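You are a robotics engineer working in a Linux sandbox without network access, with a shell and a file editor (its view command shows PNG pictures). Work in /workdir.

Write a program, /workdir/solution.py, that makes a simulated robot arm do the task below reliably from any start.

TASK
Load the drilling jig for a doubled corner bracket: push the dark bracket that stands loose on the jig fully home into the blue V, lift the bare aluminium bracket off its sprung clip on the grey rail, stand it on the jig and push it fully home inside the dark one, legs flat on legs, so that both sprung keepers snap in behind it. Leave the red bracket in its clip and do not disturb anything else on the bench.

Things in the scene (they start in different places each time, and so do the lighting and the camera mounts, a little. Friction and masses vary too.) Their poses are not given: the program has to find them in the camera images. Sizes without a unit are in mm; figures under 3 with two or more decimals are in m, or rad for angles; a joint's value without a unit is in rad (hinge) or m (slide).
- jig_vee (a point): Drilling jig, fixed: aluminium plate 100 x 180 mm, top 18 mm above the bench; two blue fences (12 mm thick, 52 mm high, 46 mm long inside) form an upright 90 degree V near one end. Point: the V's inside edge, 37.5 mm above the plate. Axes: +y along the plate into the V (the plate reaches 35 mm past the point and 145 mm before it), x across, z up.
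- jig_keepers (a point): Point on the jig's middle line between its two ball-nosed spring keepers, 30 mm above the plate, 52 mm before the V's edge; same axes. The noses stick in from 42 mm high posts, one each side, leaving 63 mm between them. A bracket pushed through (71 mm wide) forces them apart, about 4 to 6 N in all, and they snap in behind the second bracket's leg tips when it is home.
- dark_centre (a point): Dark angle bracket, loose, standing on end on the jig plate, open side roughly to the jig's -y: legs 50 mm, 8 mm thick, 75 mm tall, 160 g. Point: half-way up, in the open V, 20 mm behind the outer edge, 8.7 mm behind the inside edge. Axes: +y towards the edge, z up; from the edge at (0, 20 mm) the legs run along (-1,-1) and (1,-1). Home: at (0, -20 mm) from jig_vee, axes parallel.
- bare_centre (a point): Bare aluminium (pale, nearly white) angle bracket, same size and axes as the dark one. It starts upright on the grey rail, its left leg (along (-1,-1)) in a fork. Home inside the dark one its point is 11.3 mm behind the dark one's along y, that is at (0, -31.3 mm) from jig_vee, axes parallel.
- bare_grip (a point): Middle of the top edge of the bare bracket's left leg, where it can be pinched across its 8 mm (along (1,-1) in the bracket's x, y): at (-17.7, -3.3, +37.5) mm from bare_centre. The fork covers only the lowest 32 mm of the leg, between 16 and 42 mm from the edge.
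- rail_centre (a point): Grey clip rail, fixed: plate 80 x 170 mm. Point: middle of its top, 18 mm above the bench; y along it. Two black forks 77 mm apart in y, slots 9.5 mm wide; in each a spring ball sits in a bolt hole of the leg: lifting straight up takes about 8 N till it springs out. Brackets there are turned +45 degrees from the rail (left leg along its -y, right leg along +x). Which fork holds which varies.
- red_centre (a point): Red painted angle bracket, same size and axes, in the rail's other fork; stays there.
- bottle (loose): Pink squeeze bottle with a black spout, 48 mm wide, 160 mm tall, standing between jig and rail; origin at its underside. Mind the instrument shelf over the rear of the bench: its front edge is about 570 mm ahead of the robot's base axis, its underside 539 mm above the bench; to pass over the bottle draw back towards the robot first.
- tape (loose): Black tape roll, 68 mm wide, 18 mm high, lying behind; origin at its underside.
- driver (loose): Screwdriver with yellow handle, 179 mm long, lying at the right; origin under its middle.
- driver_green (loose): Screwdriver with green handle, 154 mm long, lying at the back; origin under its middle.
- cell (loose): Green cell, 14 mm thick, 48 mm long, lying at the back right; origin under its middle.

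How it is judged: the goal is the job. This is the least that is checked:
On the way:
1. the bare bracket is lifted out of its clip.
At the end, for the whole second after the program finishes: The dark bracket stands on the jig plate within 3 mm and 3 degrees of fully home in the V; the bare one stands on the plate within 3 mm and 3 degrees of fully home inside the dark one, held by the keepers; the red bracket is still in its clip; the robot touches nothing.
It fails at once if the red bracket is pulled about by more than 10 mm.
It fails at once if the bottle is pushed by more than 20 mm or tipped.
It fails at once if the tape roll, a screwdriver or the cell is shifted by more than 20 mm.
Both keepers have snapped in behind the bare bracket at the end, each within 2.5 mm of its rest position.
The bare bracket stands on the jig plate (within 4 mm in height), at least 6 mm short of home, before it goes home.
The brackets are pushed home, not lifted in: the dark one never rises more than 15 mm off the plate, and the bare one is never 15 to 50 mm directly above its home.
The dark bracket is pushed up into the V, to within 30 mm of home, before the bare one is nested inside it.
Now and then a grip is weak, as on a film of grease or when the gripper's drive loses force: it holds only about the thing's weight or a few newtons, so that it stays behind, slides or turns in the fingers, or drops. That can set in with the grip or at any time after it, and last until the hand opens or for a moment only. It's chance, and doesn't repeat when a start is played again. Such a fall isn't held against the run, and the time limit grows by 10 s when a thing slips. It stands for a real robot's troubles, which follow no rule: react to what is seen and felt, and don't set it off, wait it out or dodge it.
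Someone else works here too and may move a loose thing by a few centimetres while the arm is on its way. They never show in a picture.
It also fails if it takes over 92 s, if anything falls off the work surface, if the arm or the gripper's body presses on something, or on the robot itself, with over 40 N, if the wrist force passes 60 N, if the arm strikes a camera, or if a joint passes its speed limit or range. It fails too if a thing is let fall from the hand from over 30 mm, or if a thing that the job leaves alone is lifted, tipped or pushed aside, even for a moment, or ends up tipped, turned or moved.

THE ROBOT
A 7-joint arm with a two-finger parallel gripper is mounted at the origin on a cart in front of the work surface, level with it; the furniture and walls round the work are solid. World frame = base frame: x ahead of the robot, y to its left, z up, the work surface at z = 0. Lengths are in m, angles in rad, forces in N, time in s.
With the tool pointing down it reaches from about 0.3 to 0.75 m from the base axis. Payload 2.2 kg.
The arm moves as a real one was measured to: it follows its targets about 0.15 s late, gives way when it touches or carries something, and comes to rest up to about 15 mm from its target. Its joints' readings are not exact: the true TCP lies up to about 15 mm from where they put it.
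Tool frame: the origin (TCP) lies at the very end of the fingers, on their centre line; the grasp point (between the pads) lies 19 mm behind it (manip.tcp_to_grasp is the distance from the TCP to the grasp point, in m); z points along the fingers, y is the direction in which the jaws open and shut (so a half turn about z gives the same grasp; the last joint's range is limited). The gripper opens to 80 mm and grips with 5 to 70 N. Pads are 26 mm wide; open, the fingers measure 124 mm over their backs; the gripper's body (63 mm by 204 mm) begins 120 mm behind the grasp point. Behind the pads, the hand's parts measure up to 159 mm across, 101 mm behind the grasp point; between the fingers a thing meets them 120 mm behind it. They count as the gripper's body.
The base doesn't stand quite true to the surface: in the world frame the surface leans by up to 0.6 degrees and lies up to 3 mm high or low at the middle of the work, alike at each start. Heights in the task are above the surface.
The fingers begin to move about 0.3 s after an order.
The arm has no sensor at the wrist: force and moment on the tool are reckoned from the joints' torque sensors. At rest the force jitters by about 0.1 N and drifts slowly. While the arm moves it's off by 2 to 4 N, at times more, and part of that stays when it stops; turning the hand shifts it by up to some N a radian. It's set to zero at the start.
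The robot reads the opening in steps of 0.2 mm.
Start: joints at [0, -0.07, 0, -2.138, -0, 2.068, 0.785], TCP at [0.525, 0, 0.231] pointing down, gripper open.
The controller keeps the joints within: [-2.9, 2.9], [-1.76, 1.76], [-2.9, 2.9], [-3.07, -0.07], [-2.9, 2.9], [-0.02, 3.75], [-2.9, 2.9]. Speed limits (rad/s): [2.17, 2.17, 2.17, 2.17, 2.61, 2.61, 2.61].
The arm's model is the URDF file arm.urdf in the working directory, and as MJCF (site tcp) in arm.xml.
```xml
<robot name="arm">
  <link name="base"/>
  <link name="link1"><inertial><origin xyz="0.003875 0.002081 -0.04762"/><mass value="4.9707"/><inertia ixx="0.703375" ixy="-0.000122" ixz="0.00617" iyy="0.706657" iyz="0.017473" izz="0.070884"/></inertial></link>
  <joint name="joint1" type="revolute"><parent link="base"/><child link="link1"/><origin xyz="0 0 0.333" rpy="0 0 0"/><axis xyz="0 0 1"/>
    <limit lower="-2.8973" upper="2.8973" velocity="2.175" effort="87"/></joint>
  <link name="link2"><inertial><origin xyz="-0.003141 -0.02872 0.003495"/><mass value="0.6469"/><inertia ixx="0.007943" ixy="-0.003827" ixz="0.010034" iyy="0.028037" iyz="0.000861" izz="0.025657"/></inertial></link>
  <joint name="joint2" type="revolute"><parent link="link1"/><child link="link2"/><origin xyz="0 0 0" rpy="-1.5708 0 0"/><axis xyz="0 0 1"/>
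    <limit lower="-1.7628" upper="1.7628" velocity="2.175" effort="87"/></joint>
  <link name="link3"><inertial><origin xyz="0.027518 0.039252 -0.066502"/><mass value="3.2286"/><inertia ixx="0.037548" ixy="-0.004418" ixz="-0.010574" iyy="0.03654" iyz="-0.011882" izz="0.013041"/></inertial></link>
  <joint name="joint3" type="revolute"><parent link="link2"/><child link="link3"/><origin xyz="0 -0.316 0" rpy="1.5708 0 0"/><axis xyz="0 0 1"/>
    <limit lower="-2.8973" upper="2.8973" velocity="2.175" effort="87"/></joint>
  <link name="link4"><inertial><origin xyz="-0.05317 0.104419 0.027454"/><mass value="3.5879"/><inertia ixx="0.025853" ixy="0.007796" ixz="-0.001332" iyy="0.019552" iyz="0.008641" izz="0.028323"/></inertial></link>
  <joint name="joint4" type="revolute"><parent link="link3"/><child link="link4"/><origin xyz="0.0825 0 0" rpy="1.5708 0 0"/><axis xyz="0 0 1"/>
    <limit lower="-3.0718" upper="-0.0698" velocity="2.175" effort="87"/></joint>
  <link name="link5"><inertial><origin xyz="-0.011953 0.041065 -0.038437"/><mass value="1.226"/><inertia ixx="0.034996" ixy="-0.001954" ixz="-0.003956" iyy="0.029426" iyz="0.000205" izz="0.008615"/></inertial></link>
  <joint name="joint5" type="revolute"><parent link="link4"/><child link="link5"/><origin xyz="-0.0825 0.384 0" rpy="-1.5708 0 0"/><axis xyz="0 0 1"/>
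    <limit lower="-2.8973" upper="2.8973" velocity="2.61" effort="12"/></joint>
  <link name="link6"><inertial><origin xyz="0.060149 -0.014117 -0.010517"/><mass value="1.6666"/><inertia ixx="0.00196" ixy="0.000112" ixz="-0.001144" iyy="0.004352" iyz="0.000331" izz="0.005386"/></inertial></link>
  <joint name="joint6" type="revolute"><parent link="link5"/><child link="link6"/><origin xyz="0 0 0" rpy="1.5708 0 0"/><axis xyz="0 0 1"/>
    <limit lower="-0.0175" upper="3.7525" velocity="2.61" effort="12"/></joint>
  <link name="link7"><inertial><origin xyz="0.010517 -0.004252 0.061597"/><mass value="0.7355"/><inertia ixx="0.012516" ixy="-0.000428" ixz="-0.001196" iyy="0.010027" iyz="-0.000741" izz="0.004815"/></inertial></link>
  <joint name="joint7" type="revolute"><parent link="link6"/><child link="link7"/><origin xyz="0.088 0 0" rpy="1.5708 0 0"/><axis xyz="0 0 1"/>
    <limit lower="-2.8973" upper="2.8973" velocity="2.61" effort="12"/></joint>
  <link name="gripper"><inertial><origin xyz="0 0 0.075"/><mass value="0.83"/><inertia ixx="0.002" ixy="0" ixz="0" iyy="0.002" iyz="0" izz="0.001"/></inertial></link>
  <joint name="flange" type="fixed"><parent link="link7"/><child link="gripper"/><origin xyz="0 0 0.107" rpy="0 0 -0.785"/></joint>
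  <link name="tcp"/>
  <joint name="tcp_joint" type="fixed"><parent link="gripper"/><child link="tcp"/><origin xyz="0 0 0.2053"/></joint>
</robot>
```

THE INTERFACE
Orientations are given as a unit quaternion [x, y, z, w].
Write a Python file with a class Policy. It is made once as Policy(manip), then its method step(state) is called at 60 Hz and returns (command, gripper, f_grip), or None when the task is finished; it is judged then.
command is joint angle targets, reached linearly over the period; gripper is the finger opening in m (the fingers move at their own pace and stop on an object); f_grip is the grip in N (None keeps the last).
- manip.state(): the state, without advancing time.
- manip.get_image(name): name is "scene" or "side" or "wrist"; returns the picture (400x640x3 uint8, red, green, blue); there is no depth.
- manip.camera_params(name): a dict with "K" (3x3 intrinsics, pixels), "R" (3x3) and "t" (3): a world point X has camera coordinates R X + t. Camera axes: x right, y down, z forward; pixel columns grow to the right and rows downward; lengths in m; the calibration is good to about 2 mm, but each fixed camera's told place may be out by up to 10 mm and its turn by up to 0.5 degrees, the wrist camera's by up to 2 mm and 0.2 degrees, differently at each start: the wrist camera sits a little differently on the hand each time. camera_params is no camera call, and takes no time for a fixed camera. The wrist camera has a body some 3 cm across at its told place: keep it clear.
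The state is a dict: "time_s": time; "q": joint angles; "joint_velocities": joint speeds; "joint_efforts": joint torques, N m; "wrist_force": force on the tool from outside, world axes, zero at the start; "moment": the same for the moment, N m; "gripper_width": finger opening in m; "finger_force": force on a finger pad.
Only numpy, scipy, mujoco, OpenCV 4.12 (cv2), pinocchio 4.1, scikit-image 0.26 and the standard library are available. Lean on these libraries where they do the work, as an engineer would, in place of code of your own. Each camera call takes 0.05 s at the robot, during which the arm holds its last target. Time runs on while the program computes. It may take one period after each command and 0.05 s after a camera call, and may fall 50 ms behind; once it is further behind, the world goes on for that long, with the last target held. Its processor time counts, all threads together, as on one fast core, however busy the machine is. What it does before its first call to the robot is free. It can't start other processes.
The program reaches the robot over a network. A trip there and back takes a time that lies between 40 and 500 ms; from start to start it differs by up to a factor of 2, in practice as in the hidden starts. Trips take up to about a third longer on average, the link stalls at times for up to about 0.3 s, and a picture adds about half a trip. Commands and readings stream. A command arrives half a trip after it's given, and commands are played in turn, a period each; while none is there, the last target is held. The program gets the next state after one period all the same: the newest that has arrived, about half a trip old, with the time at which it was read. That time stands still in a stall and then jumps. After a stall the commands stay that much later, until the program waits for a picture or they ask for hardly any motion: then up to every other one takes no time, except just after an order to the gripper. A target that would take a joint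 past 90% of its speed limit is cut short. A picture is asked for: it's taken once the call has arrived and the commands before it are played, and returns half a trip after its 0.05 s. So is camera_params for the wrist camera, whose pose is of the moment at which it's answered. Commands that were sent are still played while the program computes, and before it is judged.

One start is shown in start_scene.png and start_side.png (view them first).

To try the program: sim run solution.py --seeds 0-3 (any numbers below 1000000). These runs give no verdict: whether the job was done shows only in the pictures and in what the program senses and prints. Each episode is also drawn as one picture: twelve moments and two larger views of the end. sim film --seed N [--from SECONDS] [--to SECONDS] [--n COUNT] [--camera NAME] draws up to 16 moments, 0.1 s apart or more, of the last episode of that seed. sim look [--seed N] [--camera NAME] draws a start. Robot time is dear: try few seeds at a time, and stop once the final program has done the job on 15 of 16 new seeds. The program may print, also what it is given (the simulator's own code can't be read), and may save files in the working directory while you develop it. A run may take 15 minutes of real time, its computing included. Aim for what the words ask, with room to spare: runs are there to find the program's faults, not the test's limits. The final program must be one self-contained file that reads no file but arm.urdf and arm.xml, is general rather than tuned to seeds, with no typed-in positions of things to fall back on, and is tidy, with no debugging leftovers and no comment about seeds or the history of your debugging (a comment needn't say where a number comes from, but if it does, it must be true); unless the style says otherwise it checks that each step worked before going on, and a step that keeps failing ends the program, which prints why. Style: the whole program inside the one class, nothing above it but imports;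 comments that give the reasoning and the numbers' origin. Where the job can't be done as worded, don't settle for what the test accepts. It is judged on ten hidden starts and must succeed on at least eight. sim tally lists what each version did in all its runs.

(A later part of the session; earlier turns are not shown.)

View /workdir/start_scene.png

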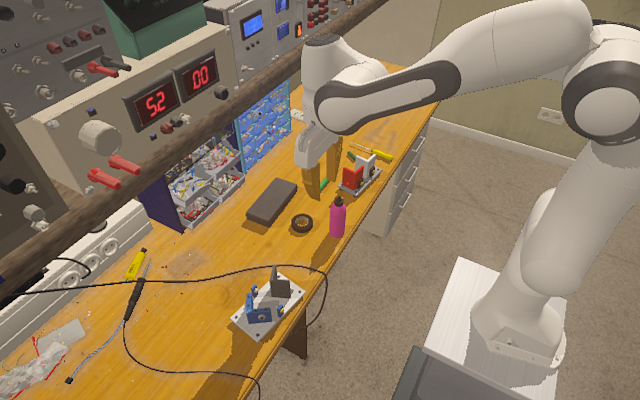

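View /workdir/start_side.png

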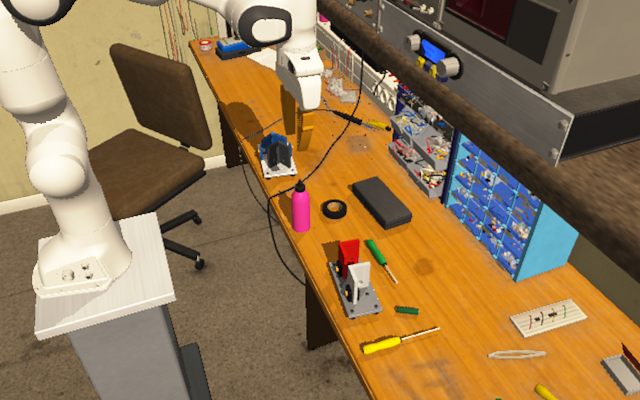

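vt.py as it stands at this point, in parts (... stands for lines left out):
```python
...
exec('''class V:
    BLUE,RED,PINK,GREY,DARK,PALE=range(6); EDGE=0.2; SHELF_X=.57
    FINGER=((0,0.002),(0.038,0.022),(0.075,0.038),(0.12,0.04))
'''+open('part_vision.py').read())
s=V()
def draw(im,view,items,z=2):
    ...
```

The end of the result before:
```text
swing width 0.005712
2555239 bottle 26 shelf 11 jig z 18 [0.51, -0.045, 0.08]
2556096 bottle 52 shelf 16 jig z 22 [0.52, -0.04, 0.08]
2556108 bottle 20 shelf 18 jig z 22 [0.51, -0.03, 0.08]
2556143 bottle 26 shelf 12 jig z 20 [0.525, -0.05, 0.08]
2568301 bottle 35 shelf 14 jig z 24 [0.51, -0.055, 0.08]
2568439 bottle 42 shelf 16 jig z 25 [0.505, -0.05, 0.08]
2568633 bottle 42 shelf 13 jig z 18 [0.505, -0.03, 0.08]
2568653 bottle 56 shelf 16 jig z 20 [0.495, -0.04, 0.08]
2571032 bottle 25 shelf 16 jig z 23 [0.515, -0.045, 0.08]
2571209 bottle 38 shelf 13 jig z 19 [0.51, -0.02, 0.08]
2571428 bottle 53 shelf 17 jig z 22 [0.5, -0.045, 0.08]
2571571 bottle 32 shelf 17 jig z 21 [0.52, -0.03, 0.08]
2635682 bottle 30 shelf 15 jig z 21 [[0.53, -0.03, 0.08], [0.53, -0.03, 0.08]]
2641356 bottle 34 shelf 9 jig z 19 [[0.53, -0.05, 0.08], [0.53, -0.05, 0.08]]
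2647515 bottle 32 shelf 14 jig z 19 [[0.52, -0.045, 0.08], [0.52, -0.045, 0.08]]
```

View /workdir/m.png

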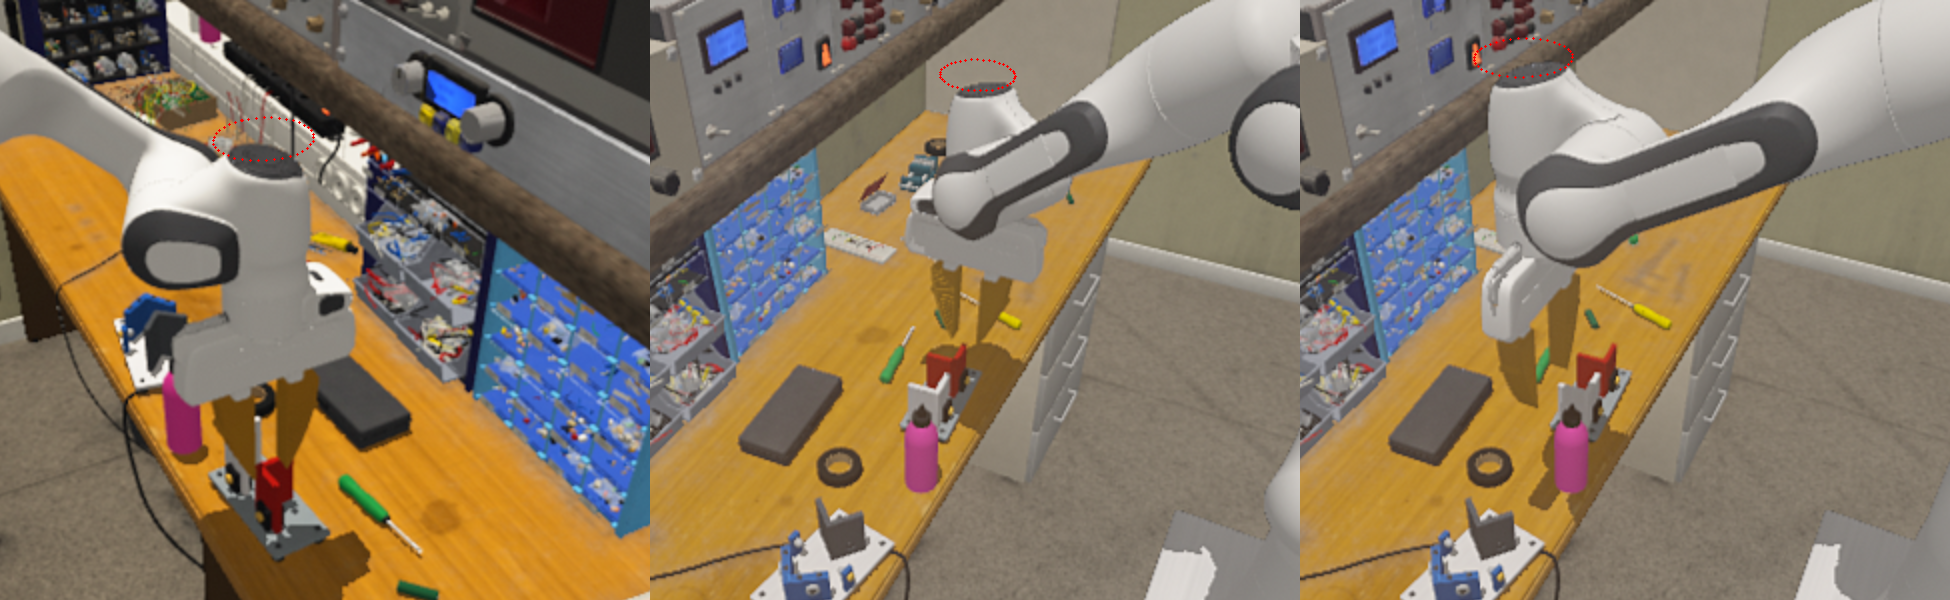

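```bash
cd /workdir; python - <<'E'
from ed import *
sub('part_head.py','''    # The wrist's top is about 395 mm above the TCP: 105 mm above the plates it clears the shelf by
    # 20 mm, and the fingertips clear the brackets by 30 mm.''','''    # The wrist's top is under 395 mm above the TCP. With the TCP 105 mm above the plates it clears the
    # shelf by over 20 mm, and the fingertips clear the brackets by 30 mm.''')
sub('part_head.py','FAIR_MATCH = 0.12 ','FAIR_MATCH = 0.1  ')
sub('part_head.py','GOOD_MATCH = 0.25 ','GOOD_MATCH = 0.2  ')
sub('part_motion.py','''until enough() is true; rock; let off."""''','''until enough() is true; then rock."""''')
sub('part_motion.py','''        yield from self.wait(0.15)
        self.press = np.zeros(3)
''','''        yield from self.wait(0.15)
''')
between('part_task.py','    def shove','    def push_home','''    def shove(self, bracket, home, force):
        """Push a bracket onto the middle line, through the keepers and home with 'force' N, then back off.

        False if the fingers got so far that there was no bracket before them; one fills 11 mm.
        """
        forward, end = self.jig[:3, 1], self.pusher(self.pose([0, home, 0]))
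        seated = self.pushes_back(forward, force)
        # It should be on the middle line well before its legs meet the keepers, at about y = -43 mm.
        gate = [self.pusher(self.pose([0, -0.052, 0]))] if bracket[1, 3] < -0.056 else []
        yield from self.move(self.pusher(bracket), *gate, speed=0.05, stop=seated)
        self.trimming = False
        yield from self.move(end, speed=0.05, stop=seated)
        # The joints' friction takes up much of what is asked, so ask for up to twice the force.
        yield from self.lean_on(forward, self.jig[:3, 0], 2 * force, seated)
        beyond = self.gap(end, self.hand())[:3] @ forward
        self.press = np.zeros(3)
        yield from self.move(self.pose(-0.016 * forward) @ self.ref, speed=0.08, bump=45)
        self.trimming = True
        return beyond < 0.01

''')
sub('part_task.py','''                    yield from self.shove(bracket, home, force)
''','''                    if not (yield from self.shove(bracket, home, force)):
                        return False
''')
sub('part_head.py','# about twice','# about twice') if 0 else None
sub('part_head.py','''    FOOT = np.array([[0, 20, 0], [-35.4, -15.4, 0], [-29.7, -21, 0], [29.7, -21, 0], [35.4, -15.4, 0]]) / 1000
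''','''    # The corners of a bracket's foot.
    FOOT = np.array([[0, 20, 0], [-35.4, -15.4, 0], [-29.7, -21, 0], [29.7, -21, 0], [35.4, -15.4, 0]]) / 1000
''')
sub('part_head.py','''    DARK_HOME, BARE_HOME = -0.020, -0.0313
''','')
sub('part_head.py','''    # The corners of''','''    DARK_HOME, BARE_HOME = -0.020, -0.0313
    # The corners of''')
sub('part_head.py','''    EDGE = 0.15                         # slope, in root grey levels a pixel, that counts as half an edge
''','')
sub('part_head.py','''    # True fits match''','''    EDGE = 0.15                         # slope, in root grey levels a pixel, that counts as half an edge
    # True fits match''')
sub('part_head.py','''        self.job = self.run()
''','''
        # Filled in from the pictures as the job goes on.
        self.K = self.mount = None                          # the wrist camera, and its pose on the hand
        self.vee_spot = self.red_spot = self.bottle_from_afar = None
        self.bottle_spots = []
        self.jig = self.rail = None
        self.fork = self.full_rail = None                   # the bare bracket's fork; the rail with both brackets
        self.held = None                                    # the bare bracket's pose in the hand
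        self.job = self.run()
''')
between('part_head.py','        self.history =','        self.forces =','''        self.history = collections.deque([self.q_ref] * 40, 40)
        self.lag = 10                                       # periods until the arm is seen to follow
        self.drag, self.lead, self.trim = np.zeros((3, 7))  # see command()
        self.trimming = True                                # off in contact, where the integral would wind up
        self.press = np.zeros(3)                            # force that the hand is to exert
''')
sub('part_motion.py','''        spans = np.max([1.5 * way / speed, 1.5 * turn / 1.3, np.sqrt(6 * way / 0.7), np.sqrt(6 * turn / 4), 0.1 + 0 * way], 0)
''','''        spans = np.max([1.5 * way / speed, 1.5 * turn / 1.3, np.sqrt(6 * way / 0.7), np.sqrt(6 * turn / 4)], 0).clip(0.1)
''')
between('part_motion.py','            there = abs','                return\n            yield\n\n    def pushes','''            there = abs(widths[-1] - opening) < 0.002
            gripping = opening == 0 and self.state["finger_force"] > 10
            if (there or gripping or i > self.lag + 45) and np.ptp(widths) < 3e-4:
''')
sub('part_vision.py','''            means.append((view["maps"].take(pixel + layer * 400 * 640) * free).sum(1) / (0.75 * free.sum(1) + 0.25 * len(P)))''','''            found = view["maps"].take(pixel + layer * 400 * 640) * free
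            means.append(found.sum(1) / (0.75 * free.sum(1) + 0.25 * len(P)))''')
sub('part_vision.py','''            metre = np.linalg.norm(self.project(view, floor.mean(0) + [0.001, 0, 0]) - self.project(view, floor.mean(0))) * 1000
            share = cv2.blur(view["maps"][8 + colour] * view["free"], (int(0.05 * metre) | 1,) * 2)''','''            ends = self.project(view, floor.mean(0) + [[0, 0, 0], [0.05, 0, 0]])
            share = cv2.blur(view["maps"][8 + colour] * view["free"], (int(np.linalg.norm(ends[1] - ends[0])) | 1,) * 2)''')
sub('part_vision.py','''        maps = [cv2.GaussianBlur(strength * np.maximum(np.cos(normal - np.float32(k * np.pi / 4)), 0) ** 2, (0, 0), 1.2)''','''        maps = [cv2.GaussianBlur(strength * np.cos(normal - np.float32(k * np.pi / 4)).clip(0) ** 2, (0, 0), 1.2)''')
sub('part_vision.py','''        axes = [step * np.arange(-round(r / step), round(r / step) + 1) for r, step in ((x, pitch), (y, pitch), (z, 0.008))]''','''        axes = [step * np.arange(-round(r / step), round(r / step) + 1)
                for r, step in ((x, pitch), (y, pitch), (z, 0.008))]''')
sub('part_task.py','''        fit = self.search(view, model, self.turned(T, 1.5, 1.5), self.grid(0.012, 0.012, 0.008), self.LOOSE, others, tries=3)''','''        fit = self.search(view, model, self.turned(T, 1.5, 1.5), self.grid(0.012, 0.012, 0.008), self.LOOSE, others)''')
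sub('part_task.py','''raise self.Failed("the bare bracket has swung in the fingers, and the bottle is in the way of righting it")''','''raise self.Failed("the bare bracket has swung, and the bottle is in the way of righting it")''')
between('part_task.py','    def find_again','    # ------------------------------------------------------------------ the job','''    def find_again(self):
        """Find the bare bracket near the hand after it has stayed behind or fallen; return its pose."""
        self.trimming = True
        x, y, _ = self.hand()[:3, 3]
        yield from self.move(self.cruising(self.ref), speed=0.12)
        # It fell some way back along the lane if the arm was moving, and the fingers hide a part of each view.
        for place in (y, y - 0.07, y + 0.07):
            goal = self.cruising(self.down([x + 0.01, place - 0.03, 0], np.pi / 2, self.LOOK_LEAN / 2))
            yield from self.move(self.off_bottle(goal, 0.07))
            yield from self.set_opening(0.07)
            view = yield from self.look()
            clipped = self.rail @ self.fork
            fixtures = self.boxes(self.rail_model, self.rail) + self.boxes(self.jig_model, self.jig)
            if np.linalg.norm(clipped[:2, 3] - [x, y]) < 0.08:
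                fit = self.in_slot(view, self.gripper_on(clipped), clipped, fixtures)
                if fit.match > self.SURE_MATCH:
                    return fit.pose
            # Standing on the bench or on a plate, turned by no more than the wrist can follow.
            poses = [T for dx in (-0.04, 0.04) for dy in (-0.02, 0.06) for z in (-self.PLATE, 0)
                     for T in self.turned(self.pose([x + dx, place + dy, self.jig[2, 3] + z], np.pi / 8), 84, 7)]
            shifts = self.grid(0.042, 0.042, pitch=0.003)
            fit = self.search(view, self.bare, poses, shifts, self.LOOSE, fixtures, tries=10)
            if fit.match > self.SURE_MATCH and fit.pose[2, 2] > np.cos(np.radians(6)):
                return fit.pose
        raise self.Failed("the bare bracket is nowhere to be seen standing: it has toppled or is lost")

''') if 0 else None
sub('part_task.py','''        for step in (0.0, -0.07, 0.07):
            goal = self.off_bottle(self.cruising(self.down([x + 0.01, y + step - 0.03, 0], np.pi / 2, self.LOOK_LEAN / 2)), 0.07)
            yield from self.move(goal)
''','''        for place in (y, y - 0.07, y + 0.07):
            goal = self.cruising(self.down([x + 0.01, place - 0.03, 0], np.pi / 2, self.LOOK_LEAN / 2))
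            yield from self.move(self.off_bottle(goal, 0.07))
''')
sub('part_task.py','y + step + dy','place + dy')
sub('part_task.py','''                self.rail = self.refit(view, self.rail_model, self.rail, "rail", self.boxes(self.bare, self.rail @ self.fork))
                fit = self.in_slot(view, self.gripper_on(self.rail @ self.fork), self.rail @ self.fork,
                                   self.boxes(self.rail_model, self.rail))''','''                hidden_by = self.boxes(self.bare, self.rail @ self.fork)
                self.rail = self.refit(view, self.rail_model, self.rail, "rail", hidden_by)
                clipped = self.rail @ self.fork
                fit = self.in_slot(view, self.gripper_on(clipped), clipped, self.boxes(self.rail_model, self.rail))''')
sub('part_task.py','''            fit = self.search(view, self.bare, poses, self.grid(0.042, 0.042, pitch=0.003), self.LOOSE, fixtures, tries=10)''','''            shifts = self.grid(0.042, 0.042, pitch=0.003)
            fit = self.search(view, self.bare, poses, shifts, self.LOOSE, fixtures, tries=10)''')
sub('part_task.py','''        yield from self.move(self.at(self.ref, x=clear), self.down([clear, y - 0.1, 0.21], np.pi / 2, self.LOOK_LEAN), speed=0.3)''','''        lookout = self.down([clear, y - 0.1, 0.21], np.pi / 2, self.LOOK_LEAN)     # 50 mm higher than the bottle
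        yield from self.move(self.at(self.ref, x=clear), lookout, speed=0.3)''')
sub('part_task.py','''            pushable = abs(x) < 0.025 and -0.125 < y < 0 and abs(z) < 0.008 and abs(self.heading(stands)) < np.radians(35)
            if pushable:
''','''            on_plate = abs(x) < 0.025 and -0.125 < y < 0 and abs(z) < 0.008
            if on_plate and abs(self.heading(stands)) < np.radians(35):
''')
sub('part_task.py','# about twice what the keepers take','# about twice what the keepers take; more at each new try')
E
sh build.sh; awk 'length>121{print FILENAME": "FNR": "length}' solution.py; cat solution.py
```

```text
solution.py: 593: 122
import collections

import cv2
import mujoco
import numpy as np
from scipy.spatial.transform import Rotation


class Policy:
    """Loads the drilling jig: pushes the dark bracket home, fetches the bare one and nests it.

    The job is one generator, advanced once a period by step(). Poses are 4 x 4 matrices in the
    world as the joint readings see it. That is up to 15 mm from the truth, so each contact is aimed
    from a wrist picture taken just before, in which the same error cancels. The frames of the jig,
    the rail and the brackets have the task's axes, with z = 0 on the plate or at the bracket's foot.
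    """

    class Failed(Exception):
        """A step did not work, and trying again will not help."""

    # match: the share of the model that the picture bears out; evidence: also counts how much of it shows.
    Fit = collections.namedtuple("Fit", "pose match evidence")

    DT = 1 / 60
    DOWN = np.array([0, 0, -1.0])
    BLUE, RED, PINK, GREY, DARK, PALE = range(6)

    # From the task's description.
    SHELF_X = 0.57
    PLATE = 0.018
    HEIGHT = 0.075
    INSIDE = 0.0087                     # a bracket's inside edge, ahead of its origin
    DARK_HOME, BARE_HOME = -0.020, -0.0313
    # The corners of a bracket's foot.
    FOOT = np.array([[0, 20, 0], [-35.4, -15.4, 0], [-29.7, -21, 0], [29.7, -21, 0], [35.4, -15.4, 0]]) / 1000

    # Measured in wrist pictures.
    FINGER = ((0, 0.002), (0.038, 0.022), (0.075, 0.038), (0.12, 0.04))  # (from the tip, thickness)
    FORKS = ((-0.0053, 0.0573), (-0.0053, -0.0197))                      # brackets' origins on the rail

    # The arm as a spring with friction, fitted to logged motions.
    JOINT_STIFFNESS = np.array([62.0, 93.0, 56.0, 49.0, 98.0, 68.0, 22.0])
    JOINT_DAMPING = np.array([7.8, 11.3, 8.0, 9.5, 8.0, 4.5, 2.1])
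    JOINT_FRICTION = np.array([1.15, 2.17, 1.03, 0.95, 2.54, 2.30, 0.54])
    JOINT_BIAS = np.array([-0.51, 1.18, -0.77, -0.70, -0.15, 0.04, 0.02])
    TOOL_STIFFNESS = np.repeat([670.0, 11.4], 3)
    TOOL_DAMPING = np.repeat([17.2, 1.6], 3)

    # The wrist's top is under 395 mm above the TCP. With the TCP 105 mm above the plates it clears the
    # shelf by over 20 mm, and the fingertips clear the brackets by 30 mm.
    CRUISE = 0.105
    GRIP_DEPTH = 0.033                  # leaves 10 mm between the fingertips and the fork
    GRIP_ALONG = 0.026                  # near the centre of mass, yet the pad misses the other leg by 5 mm
    GRIP_FORCE = 60.0
    LOOK_LEAN = np.radians(14)          # cancels the camera's slant, so that it looks straight down
    PUSH_LEAN = np.radians(30)          # just over the fingers' 28 degree taper: the tips touch first
    PUSH_HEIGHT = 0.027                 # just under the keepers, so their drag cannot tip the bracket over
    STAND_Y = -0.082                    # set down here, the outer finger clears the dark bracket by 10 mm

    EDGE = 0.15                         # slope, in root grey levels a pixel, that counts as half an edge
    # True fits match 0.3 to 0.9, less when much is hidden; shadows and other parts' edges reach 0.3.
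    FAIR_MATCH = 0.1                    # for a thing that is known to be within 12 mm
    GOOD_MATCH = 0.2                    # for one that should be about
    SURE_MATCH = 0.4                    # for one that may not be there at all

    # How far a fit's three shifts and three turns may be out.
    LOOSE = (0.01, 0.01, 0.01, 0.02, 0.02, 0.1)
    SLIDING = (0.005, 0.005, 0, 0, 0, 0.1)                  # on a plate
    IN_SLOT = (0.005, 0.0015, 0.005, 0.005, 0.1, 0.005)     # between the jaws, in the hand's axes

    def __init__(self, manip):
        cv2.setNumThreads(1)
        self.manip = manip
        self.arm = mujoco.MjModel.from_xml_path("arm.xml")
        self.arm_data = mujoco.MjData(self.arm)
        self.dark, self.bare, self.red = (self.vee(0.02, 0.05, 0.008, self.HEIGHT, colour)
                                          for colour in (self.DARK, self.PALE, self.RED))
        self.jig_model = self.joined(
            self.block(-0.05, 0.05, -0.145, 0.035, -self.PLATE, 0, self.GREY, foot=False),
            self.vee(0.012 * 2 ** 0.5, 0.058, 0.012, 0.052, self.BLUE),
            *(self.block(x - 0.003, x + 0.003, -0.060, -0.044, 0, 0.042, self.BLUE) for x in (-0.049, 0.049)))
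        self.rail_model = self.block(-0.04, 0.04, -0.085, 0.085, -self.PLATE, 0, self.GREY, foot=False)
        self.forks = [self.pose([x, y, 0], np.pi / 4) for x, y in self.FORKS]

        self.state = manip.state()
        self.q_ref = np.array(self.state["q"])
        self.ref = self.fk(self.q_ref)
        self.history = collections.deque([self.q_ref] * 40, 40)
        self.lag = 10                                       # periods until the arm is seen to follow
        self.drag, self.lead, self.trim = np.zeros((3, 7))  # see command()
        self.trimming = True                                # off in contact, where the integral would wind up
        self.press = np.zeros(3)                            # force that the hand is to exert
        self.forces = collections.deque([self.state["wrist_force"]], 3)
        self.opening = 0.08

        # Filled in from the pictures as the job goes on.
        self.K = self.mount = None                          # the wrist camera, and its pose on the hand
        self.vee_spot = self.red_spot = self.bottle_from_afar = None
        self.bottle_spots = []
        self.jig = self.rail = None
        self.fork = self.full_rail = None                   # the bare bracket's fork; the rail with both brackets
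        self.held = None                                    # the bare bracket's pose in the hand
        self.job = self.run()

    def step(self, state):
        self.state = state
        self.forces.append(state["wrist_force"])
        try:
            next(self.job)
        except StopIteration:
            return None
        return self.command(), self.opening, self.GRIP_FORCE

    def say(self, text):
        print(f"{self.state['time_s']:5.1f} s  {text}")

    # ------------------------------------------------------------------ geometry

    @staticmethod
    def pose(xyz=(0, 0, 0), yaw=0.0, rotation=None):
        T = np.eye(4)
        T[:3, :3] = Rotation.from_rotvec([0, 0, yaw]).as_matrix() if rotation is None else rotation
        T[:3, 3] = xyz
        return T

    @classmethod
    def twist(cls, x):
        """Pose from three shifts and a rotation vector."""
        return cls.pose(x[:3], rotation=Rotation.from_rotvec(x[3:]).as_matrix())

    @staticmethod
    def apply(T, points):
        return np.asarray(points) @ T[:3, :3].T + T[:3, 3]

    @staticmethod
    def heading(T):
        return np.arctan2(T[1, 0], T[0, 0])

    @staticmethod
    def angle(T):
        return Rotation.from_matrix(T[:3, :3]).magnitude()

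    @classmethod
    def prism(cls, outline, z0, z1, colour, boxes, foot=True):
        """Model of an upright prism with an anticlockwise outline.

        'mark' holds points on its edges (point, direction, outward) and 'skin' points on its
        faces (point, outward, colour class); 'boxes' (pose, half size) are what it hides behind it.
        """
        outline, up = np.c_[outline, np.zeros(len(outline))], np.array([0, 0, 1.0])
        sides = np.roll(outline, -1, 0) - outline
        along = sides / np.linalg.norm(sides, axis=1, keepdims=True)
        outward = np.cross(along, up)
        mark, skin = [], []

        def spread(start, span, pitch):
            count = max(2, round(np.linalg.norm(span) / pitch))
            return start + np.outer((np.arange(count) + 0.5) / count, span)

        for i, corner in enumerate(outline):
            mark += [np.r_[p, along[i], outward[i] + up] for p in spread(corner + z1 * up, sides[i], 0.004)]
            if foot:
                mark += [np.r_[p, along[i], outward[i]] for p in spread(corner + z0 * up, sides[i], 0.006)]
                mark += [np.r_[p, up, outward[i] + outward[i - 1]]
                         for p in spread(corner + z0 * up, (z1 - z0) * up, 0.012)]
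            for p in spread(corner, sides[i], 0.012):
                skin.append(np.r_[p + z1 * up - 0.003 * outward[i], up, colour])
                if foot:
                    skin.append(np.r_[p + (z0 + z1) / 2 * up, outward[i], colour])
        boxes = [(cls.pose([*centre, (z0 + z1) / 2], yaw), np.array([*half, (z1 - z0) / 2]))
                 for centre, half, yaw in boxes]
        return {"mark": np.array(mark), "skin": np.array(skin), "boxes": boxes}

    @classmethod
    def block(cls, x0, x1, y0, y1, z0, z1, colour, foot=True):
        box = ((x0 + x1) / 2, (y0 + y1) / 2), ((x1 - x0) / 2, (y1 - y0) / 2), 0.0
        return cls.prism([(x0, y0), (x1, y0), (x1, y1), (x0, y1)], z0, z1, colour, [box], foot)

    @classmethod
    def vee(cls, edge_y, leg, thick, height, colour):
        """A right angle standing on z = 0, its outer edge at (0, edge_y) and open towards -y."""
        edge, left, right = np.array([0, edge_y]), np.array([-1, -1]) / 2 ** 0.5, np.array([1, -1]) / 2 ** 0.5
        outline = [edge + a * left + b * right
                   for a, b in ((0, 0), (leg, 0), (leg, thick), (thick, thick), (thick, leg), (0, leg))]
        boxes = [(edge + (leg * left + thick * right) / 2, (leg / 2, thick / 2), np.pi / 4),
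                 (edge + (leg * right + thick * left) / 2, (leg / 2, thick / 2), -np.pi / 4)]
        return cls.prism(outline, 0.0, height, colour, boxes)

    @classmethod
    def placed(cls, model, T):
        mark, skin, R = model["mark"], model["skin"], T[:3, :3]
        return {"mark": np.c_[cls.apply(T, mark[:, :3]), mark[:, 3:6] @ R.T, mark[:, 6:] @ R.T],
                "skin": np.c_[cls.apply(T, skin[:, :3]), skin[:, 3:6] @ R.T, skin[:, 6]],
                "boxes": cls.boxes(model, T)}

    @staticmethod
    def boxes(model, T):
        return [(T @ B, half) for B, half in model["boxes"]]

    @staticmethod
    def joined(*models):
        return {"mark": np.vstack([m["mark"] for m in models]), "skin": np.vstack([m["skin"] for m in models]),
                "boxes": [box for m in models for box in m["boxes"]]}

    # ------------------------------------------------------------------ vision

    @staticmethod
    def colours(image):
        """One mask for each colour class, in the order BLUE, RED, PINK, GREY, DARK, PALE."""
        hue, sat, val = cv2.split(cv2.cvtColor(cv2.GaussianBlur(image, (3, 3), 0), cv2.COLOR_RGB2HSV))
        grey = (sat < 70) | (val < 35)
        return np.array([(hue > 98) & (hue < 122) & (sat > 90) & (val > 25),
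                         ((hue < 5) | (hue > 174)) & (sat > 140) & (val > 30),
                         (hue > 152) & (hue < 172) & (sat > 130) & (val > 50),
                         grey,
                         grey * np.clip((190 - val.astype(np.float32)) / 80, 0, 1),
                         grey & (val > 60)], np.float32)

    @staticmethod
    def project(view, points):
        image = points @ view["P"][:, :3].T + view["P"][:, 3]
        return image[..., :2] / image[..., 2:]

    def make_view(self, image, K, camera, hand=None, width=None):
        """Prepare a picture for matching. 'camera' is the camera's pose in the world."""
        view = {"P": K @ np.linalg.inv(camera)[:3], "eye": camera[:3, 3], "hand": hand}
        # The square root evens out the contrast of edges in light and in shadow.
        tone = cv2.GaussianBlur(np.sqrt(image.astype(np.float32)), (0, 0), 0.8)
        view["slope"] = [cv2.Sobel(tone, -1, dx, 1 - dx, scale=1 / 8) for dx in (1, 0)]
        # Maps 0-7: is there an edge nearby whose normal lies at k * 22.5 degrees? Then the colours.
        gx, gy = view["slope"]
        xx, xy, yy = (cv2.transform(a * b, np.ones((1, 3)) / 3) for a, b in ((gx, gx), (gx, gy), (gy, gy)))
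        size, normal = cv2.cartToPolar(xx - yy, 2 * xy)
        strength = size / (size + self.EDGE ** 2)
        maps = [cv2.GaussianBlur(strength * np.cos(normal - np.float32(k * np.pi / 4)).clip(0) ** 2, (0, 0), 1.2)
                for k in range(8)]
        view["maps"] = np.concatenate([maps, self.colours(image)])
        view["free"] = np.zeros(image.shape[:2], np.uint8)
        view["free"][3:-3, 3:-3] = 1
        if hand is not None:
            for side in (-1, 1):
                hull = [(x, side * (width / 2 + y), -s) for s, thick in self.FINGER
                        for x in (-0.014, 0.014) for y in (-0.002, thick + 0.003)]
                outline = cv2.convexHull(self.project(view, self.apply(hand, hull)).astype(np.int32))
                cv2.fillConvexPoly(view["free"], outline, 0)
        return view

    @staticmethod
    def unhidden(view, points, boxes):
        """Which points have no box between them and the camera."""
        frames, half = np.array([B for B, _ in boxes]), np.array([h for _, h in boxes])[:, None]
        start = (points - frames[:, None, :3, 3]) @ frames[:, :3, :3]
        ray = (view["eye"] - points) @ frames[:, :3, :3] + 1e-12
        a, b = (-half - start) / ray, (half - start) / ray
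        return (np.maximum(np.minimum(a, b).max(2), 0) > np.maximum(a, b).min(2)).all(0)

    def features(self, view, model, T, others):
        """The model's unhidden edge points with their image normals, and its unhidden face points."""
        model = self.placed(model, T)
        mark, skin = model["mark"], model["skin"]
        probes = np.vstack([mark[:, :3] + 3e-4 * mark[:, 6:], skin[:, :3] + 3e-4 * skin[:, 3:6]])
        seen = self.unhidden(view, probes, model["boxes"] + list(others))
        mark, skin = mark[seen[:len(mark)]], skin[seen[len(mark):]]
        tangent = self.project(view, mark[:, :3] + 0.001 * mark[:, 3:6]) - self.project(view, mark[:, :3])
        length = np.linalg.norm(tangent, axis=1)
        # An edge that points at the camera has no direction in the picture.
        keep = length > 0.15 * length.max(initial=0)
        return mark[keep, :3], (tangent[:, ::-1] * [1, -1])[keep] / length[keep, None], skin

    def match(self, view, model, T, others, shifts):
        """Roughly how well edges and colours agree with the model at T, for each world shift."""
        points, normals, skin = self.features(view, model, T, others)
        if len(points) < 20 or len(skin) < 3:
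            return np.zeros(len(shifts))
        direction = np.rint(np.arctan2(normals[:, 1], normals[:, 0]) * 8 / np.pi).astype(int) % 8
        means = []
        for P, layer in ((points[::2], direction[::2]), (skin[::2, :3], 8 + skin[::2, 6].astype(int))):
            image = (P @ view["P"][:, :3].T + view["P"][:, 3]).T.astype(np.float32)
            image = image[:, None] + (view["P"][:, :3] @ shifts.T).astype(np.float32)[:, :, None]
            column, row = np.rint(image[:2] / image[2]).astype(np.int32)
            pixel = row.clip(0, 399) * 640 + column.clip(0, 639)
            # Points behind the fingers or outside the picture count only a little against the pose.
            free = view["free"].take(pixel)
< truncated lines 285-645 >
...middle line well before its legs meet the keepers, at about y = -43 mm.
        gate = [self.pusher(self.pose([0, -0.052, 0]))] if bracket[1, 3] < -0.056 else []
        yield from self.move(self.pusher(bracket), *gate, speed=0.05, stop=seated)
        self.trimming = False
        yield from self.move(end, speed=0.05, stop=seated)
        # The joints' friction takes up much of what is asked, so ask for up to twice the force.
        yield from self.lean_on(forward, self.jig[:3, 0], 2 * force, seated)
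        beyond = self.gap(end, self.hand())[:3] @ forward
        self.press = np.zeros(3)
        yield from self.move(self.pose(-0.016 * forward) @ self.ref, speed=0.08, bump=45)
        self.trimming = True
        return beyond < 0.01

    def push_home(self, model, name, home, bracket):
        """Push home the bracket last seen at this pose on the jig; False if it does not stand there."""
        self.opening, force = 0.0, 10.0     # about twice what the keepers take; more at each new try
        for tries_left in range(4, -1, -1):
            yield from self.move(self.cruising(self.ref), self.behind(bracket))
            bracket = self.on_jig((yield from self.look()), model, home, bracket)
            if bracket is None:
                return False
            across, short, turn = bracket[0, 3], home - bracket[1, 3], np.degrees(self.heading(bracket))
            self.say(f"{name} bracket: {1000 * short:.1f} mm short of home, {1000 * across:+.1f} mm across, "
                     f"turned {turn:+.1f} degrees")
            if np.hypot(across, short) < 0.0015 and abs(turn) < 1.5:    # half of what the job allows
                return True
            if not tries_left:
                raise self.Failed(f"the {name} bracket will not go home")
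            self.check_bottle()
            yield from self.set_opening(0.0)
            start = self.pusher(bracket, ahead=-0.014)
            above = self.at(start, z=self.jig[2, 3] + self.HEIGHT + 0.018)
            if (yield from self.move(above, start, speed=0.09, stop=self.pushes_back(self.DOWN, 8))):
                # Push only if it is still in front of the fingers: someone may have moved it meanwhile.
                seen = self.on_jig((yield from self.look()), model, home, bracket)
                bracket = bracket if seen is None else seen
                if np.linalg.norm(self.pusher(bracket, ahead=-0.014)[:2, 3] - start[:2, 3]) < 0.01:
                    if not (yield from self.shove(bracket, home, force)):
                        return False
                    bracket, force = self.pose([0, home, 0]), force + 3

    # ------------------------------------------------------------------ fetching

    def find_rail(self):
        """Cross to the rail, fit it, and see which fork holds the bare bracket."""
        x, y, _ = self.red_spot
        yield from self.cross(self.off_bottle(self.cruising(self.down([x - 0.01, y - 0.045, 0], np.pi / 2)), 0.07))
        yield from self.set_opening(0.07)
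        view = yield from self.look()
        guess = self.pose([x, y - 0.01, self.jig[2, 3]], np.pi / 4)
        red = self.search(view, self.red, self.turned(guess, 28, 4), self.grid(0.036, 0.036, 0.008), self.LOOSE).pose
        options = []
        for reds, bares in (self.forks, self.forks[::-1]):
            with_red = self.joined(self.rail_model, self.placed(self.red, reds))
            full = self.joined(with_red, self.placed(self.bare, bares))
            options.append((self.refine(view, full, red @ np.linalg.inv(reds), self.LOOSE), with_red, full, bares))
        fit, self.rail_model, self.full_rail, self.fork = max(options, key=lambda option: option[0].evidence)
        if fit.match < self.GOOD_MATCH:
            raise self.Failed("cannot make out the rail and its brackets")
        self.rail = fit.pose

    def gripper_on(self, bracket, depth=GRIP_DEPTH):
        """Hand pose with the jaws across the left leg, the camera on the side of the bracket's edge."""
        edge = self.pose([0, 0.02, self.HEIGHT], np.pi / 4)
        return bracket @ edge @ self.down([-self.GRIP_ALONG, -0.004, -depth], 0)

    def empty(self):
        """The soft pads read 6 mm on the 8 mm leg, less if only their tips hold it, and 0.5 mm on nothing."""
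        return self.state["gripper_width"] < 0.0015

    def held_bracket(self, view):
        """Update where the bracket sits in the hand; return its pose in the world, or None if it is gone."""
        if self.empty():
            return None
        fit = self.in_slot(view, view["hand"], view["hand"] @ self.held)
        if fit.match > self.GOOD_MATCH:     # else the picture is poor; the jaws say that it is still there
            self.held = np.linalg.inv(view["hand"]) @ fit.pose
        return view["hand"] @ self.held

    def pick_up(self, bracket):
        """Pinch the bare bracket and lift it clear of the forks; False, with the hand empty, if that fails."""
        if self.bottle_gap(self.gripper_on(bracket), 0.04) < 0.01:
            raise self.Failed("the bare bracket stands too near the bottle to be gripped")
        self.opening = 0.04
        yield from self.move(self.gripper_on(bracket, depth=-0.02))
        view = yield from self.look()
        off_fork = np.linalg.inv(self.rail @ self.fork) @ bracket
        if np.linalg.norm(off_fork[:3, 3]) < 0.006 and self.angle(off_fork) < np.radians(4):
            # In its clip it is fitted along with the rail, whose length gives the better depth.
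            self.rail = self.refit(view, self.full_rail, self.rail, "rail")
            bracket = self.rail @ self.fork
        else:
            bracket = self.refit(view, self.bare, bracket, "bare bracket")
        grip = self.gripper_on(bracket)
        self.held = np.linalg.inv(grip) @ bracket
        yield from self.set_opening(0.04)
        if not (yield from self.move(grip, speed=0.07, stop=self.pushes_back(self.DOWN, 9))):
            return False
        yield from self.settle(0.002)
        self.trimming = False
        yield from self.set_opening(0.0)
        # Straight up the slot, until the foot is 23 mm above the forks.
        rise = self.rail[2, 3] + 0.055 - bracket[2, 3]
        yield from self.move(self.pose(rise * self.rail[:3, 2]) @ grip, speed=0.07, bump=35)
        self.trimming = True
        bracket = self.held_bracket((yield from self.look()))
        if bracket is None:
            return False
        # If it has slid in the fingers, the shelf leaves room for 15 mm more to clear the 32 mm forks.
        lack = self.rail[2, 3] + 0.04 - self.apply(bracket, self.FOOT)[:, 2].min()
        if lack < 0.015:
            if lack > 0:
                yield from self.move(self.pose([0, 0, lack]) @ self.ref)
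            return True
        # It hangs so low that it is still in the slot: put it back and grip afresh.
        yield from self.move(grip, speed=0.04, stop=self.pushes_back(self.DOWN, 5))
        yield from self.set_opening(0.04)
        return False

    def touch_down(self, bracket):
        """Lower the held bracket, now at this pose, until it stands upright on the jig's plate."""
        upright, to_hand = self.jig @ self.pose([0, self.STAND_Y, 0]), np.linalg.inv(self.held)
        # If it has swung in the fingers, land it on its lowest corner as it hangs, and right it about
        # that corner: righted in the air, a weakly held bracket would only swing further.
        tilt = Rotation.from_matrix((np.linalg.inv(upright) @ bracket)[:3, :3]).as_rotvec() * [1, 1, 0]
        swing = self.twist(np.r_[0, 0, 0, tilt])
        corner = self.pose(self.FOOT[self.apply(swing, self.FOOT)[:, 2].argmin()])
        hanging = upright @ corner @ swing @ np.linalg.inv(corner) @ to_hand
        if self.ref[2, 3] > hanging[2, 3] + 0.015:
            yield from self.move(self.pose([0, 0, 0.013]) @ hanging, speed=0.08, stop=self.pushes_back(self.DOWN, 8))
            yield from self.settle(0.003, patience=0.4)
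        self.trimming = False
        touches = self.pushes_back(self.DOWN, 4.5)
        if self.angle(swing) > np.radians(3):
            if self.bottle_gap(upright @ to_hand, 0.024) < 0.005:
                raise self.Failed("the bare bracket has swung, and the bottle is in the way of righting it")
            yield from self.move(hanging, speed=0.04, stop=touches)
            yield from self.move(self.pose([0, 0, 0.002]) @ upright @ to_hand, speed=0.05)
        yield from self.move(self.pose([0, 0, -0.012]) @ upright @ to_hand, speed=0.025, stop=touches)
        yield from self.move(self.pose([0, 0, 0.003]) @ self.ref)   # takes back what the link's delay added

    def stand_on_jig(self):
        """Carry the bracket to the jig and let go of it short of the keepers; its pose there, or None if it fell."""
        goal = self.gripper_on(self.jig @ self.pose([0, self.STAND_Y - 0.01, 0.057]))
        if not (yield from self.cross(goal, stop=self.empty)):
            return None
        view = yield from self.look()
        bracket = self.held_bracket(view)
        if bracket is None:
            return None
        self.jig = self.refit(view, self.jig_model, self.jig, "jig", self.boxes(self.bare, bracket))
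        for _ in range(3):
            yield from self.touch_down(bracket)
            bracket = self.held_bracket((yield from self.look()))
            if bracket is None:
                return None
            stands = np.linalg.inv(self.jig) @ bracket
            # It tips over only beyond 22 degrees, so from 8 it settles on its foot.
            if stands[2, 2] > np.cos(np.radians(8)) and self.apply(stands, self.FOOT)[:, 2].min() < 0.007:
                yield from self.set_opening(0.024)
                yield from self.move(self.at(self.ref, z=self.jig[2, 3] + self.HEIGHT + 0.02), speed=0.12)
                self.trimming = True
                return self.pose([*stands[:2, 3], 0], self.heading(stands))
        raise self.Failed("cannot stand the bare bracket upright on the jig")

    def find_again(self):
        """Find the bare bracket near the hand after it has stayed behind or fallen; return its pose."""
        self.trimming = True
        x, y, _ = self.hand()[:3, 3]
        yield from self.move(self.cruising(self.ref), speed=0.12)
        # It fell some way back along the lane if the arm was moving, and the fingers hide a part of each view.
        for place in (y, y - 0.07, y + 0.07):
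            goal = self.cruising(self.down([x + 0.01, place - 0.03, 0], np.pi / 2, self.LOOK_LEAN / 2))
            yield from self.move(self.off_bottle(goal, 0.07))
            yield from self.set_opening(0.07)
            view = yield from self.look()
            if np.linalg.norm((self.rail @ self.fork)[:2, 3] - [x, y]) < 0.08:
                hidden_by = self.boxes(self.bare, self.rail @ self.fork)
                self.rail = self.refit(view, self.rail_model, self.rail, "rail", hidden_by)
                clipped = self.rail @ self.fork
                fit = self.in_slot(view, self.gripper_on(clipped), clipped, self.boxes(self.rail_model, self.rail))
                if fit.match > self.SURE_MATCH:
                    return fit.pose
            # Standing on the bench or a plate, turned by no more than the wrist can follow.
            poses = [T for dx in (-0.04, 0.04) for dy in (-0.02, 0.06) for z in (-self.PLATE, 0)
                     for T in self.turned(self.pose([x + dx, place + dy, self.jig[2, 3] + z], np.pi / 8), 84, 7)]
            fixtures = self.boxes(self.rail_model, self.rail) + self.boxes(self.jig_model, self.jig)
            shifts = self.grid(0.042, 0.042, pitch=0.003)
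            fit = self.search(view, self.bare, poses, shifts, self.LOOSE, fixtures, tries=10)
            if fit.match > self.SURE_MATCH and fit.pose[2, 2] > np.cos(np.radians(6)):
                return fit.pose
        raise self.Failed("the bare bracket is nowhere to be seen standing: it has toppled or is lost")

    # ------------------------------------------------------------------ the job

    def load_dark(self):
        """Look at the jig from in front of the shelf, come down there, and push the dark bracket home."""
        x, y, _ = self.vee_spot
        clear = self.SHELF_X - 0.09     # the wrist's radius is about 45 mm
        lookout = self.down([clear, y - 0.1, 0.21], np.pi / 2, self.LOOK_LEAN)     # 50 mm higher than the bottle
        yield from self.move(self.at(self.ref, x=clear), lookout, speed=0.3)
        view = yield from self.look()
        guess = self.pose([x, y + 0.005, self.PLATE])
        self.jig, match, _ = self.search(view, self.jig_model, self.turned(guess, 30, 3),
                                         self.grid(0.036, 0.036, 0.016, pitch=0.003), self.LOOSE)
        if match < self.GOOD_MATCH:
            raise self.Failed("cannot make out the jig")
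        # If the fingers hide it from here, the closer look over the middle of the plate will tell.
        middle = self.pose([0, self.STAND_Y, 0])
        bracket = self.on_jig(view, self.dark, self.DARK_HOME, middle)
        bracket = middle if bracket is None else bracket
        self.opening = 0.0
        self.check_bottle()
        yield from self.move(self.off_bottle(self.at(self.behind(bracket), x=clear), 0.08), self.behind(bracket))
        if not (yield from self.push_home(self.dark, "dark", self.DARK_HOME, bracket)):
            raise self.Failed("the dark bracket does not stand on the jig")
        self.jig_model = self.joined(self.jig_model, self.placed(self.dark, self.pose([0, self.DARK_HOME, 0])))

    def load_bare(self):
        """Fetch the bare bracket and push it home, starting afresh from wherever a slip leaves it."""
        self.check_bottle()
        yield from self.find_rail()
        bracket = self.rail @ self.fork
        for _ in range(4):
            stands = np.linalg.inv(self.jig) @ bracket
            x, y, z = stands[:3, 3]
            on_plate = abs(x) < 0.025 and -0.125 < y < 0 and abs(z) < 0.008
            if on_plate and abs(self.heading(stands)) < np.radians(35):
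                stands = self.pose([x, y, 0], self.heading(stands))
            elif (yield from self.pick_up(bracket)):
                self.say("the bare bracket is in the hand")
                stands = yield from self.stand_on_jig()
            else:
                stands = None
            if stands is not None and (yield from self.push_home(self.bare, "bare", self.BARE_HOME, stands)):
                return
            self.say("the bare bracket has stayed behind or got away; looking for it")
            bracket = yield from self.find_again()
        raise self.Failed("the bare bracket keeps getting away")

    def run(self):
        try:
            yield from self.survey()
            yield from self.load_dark()
            yield from self.load_bare()
            self.say("done: both brackets are home")
        except self.Failed as reason:
            self.say(f"giving up: {reason}")
        yield from self.settle()
```

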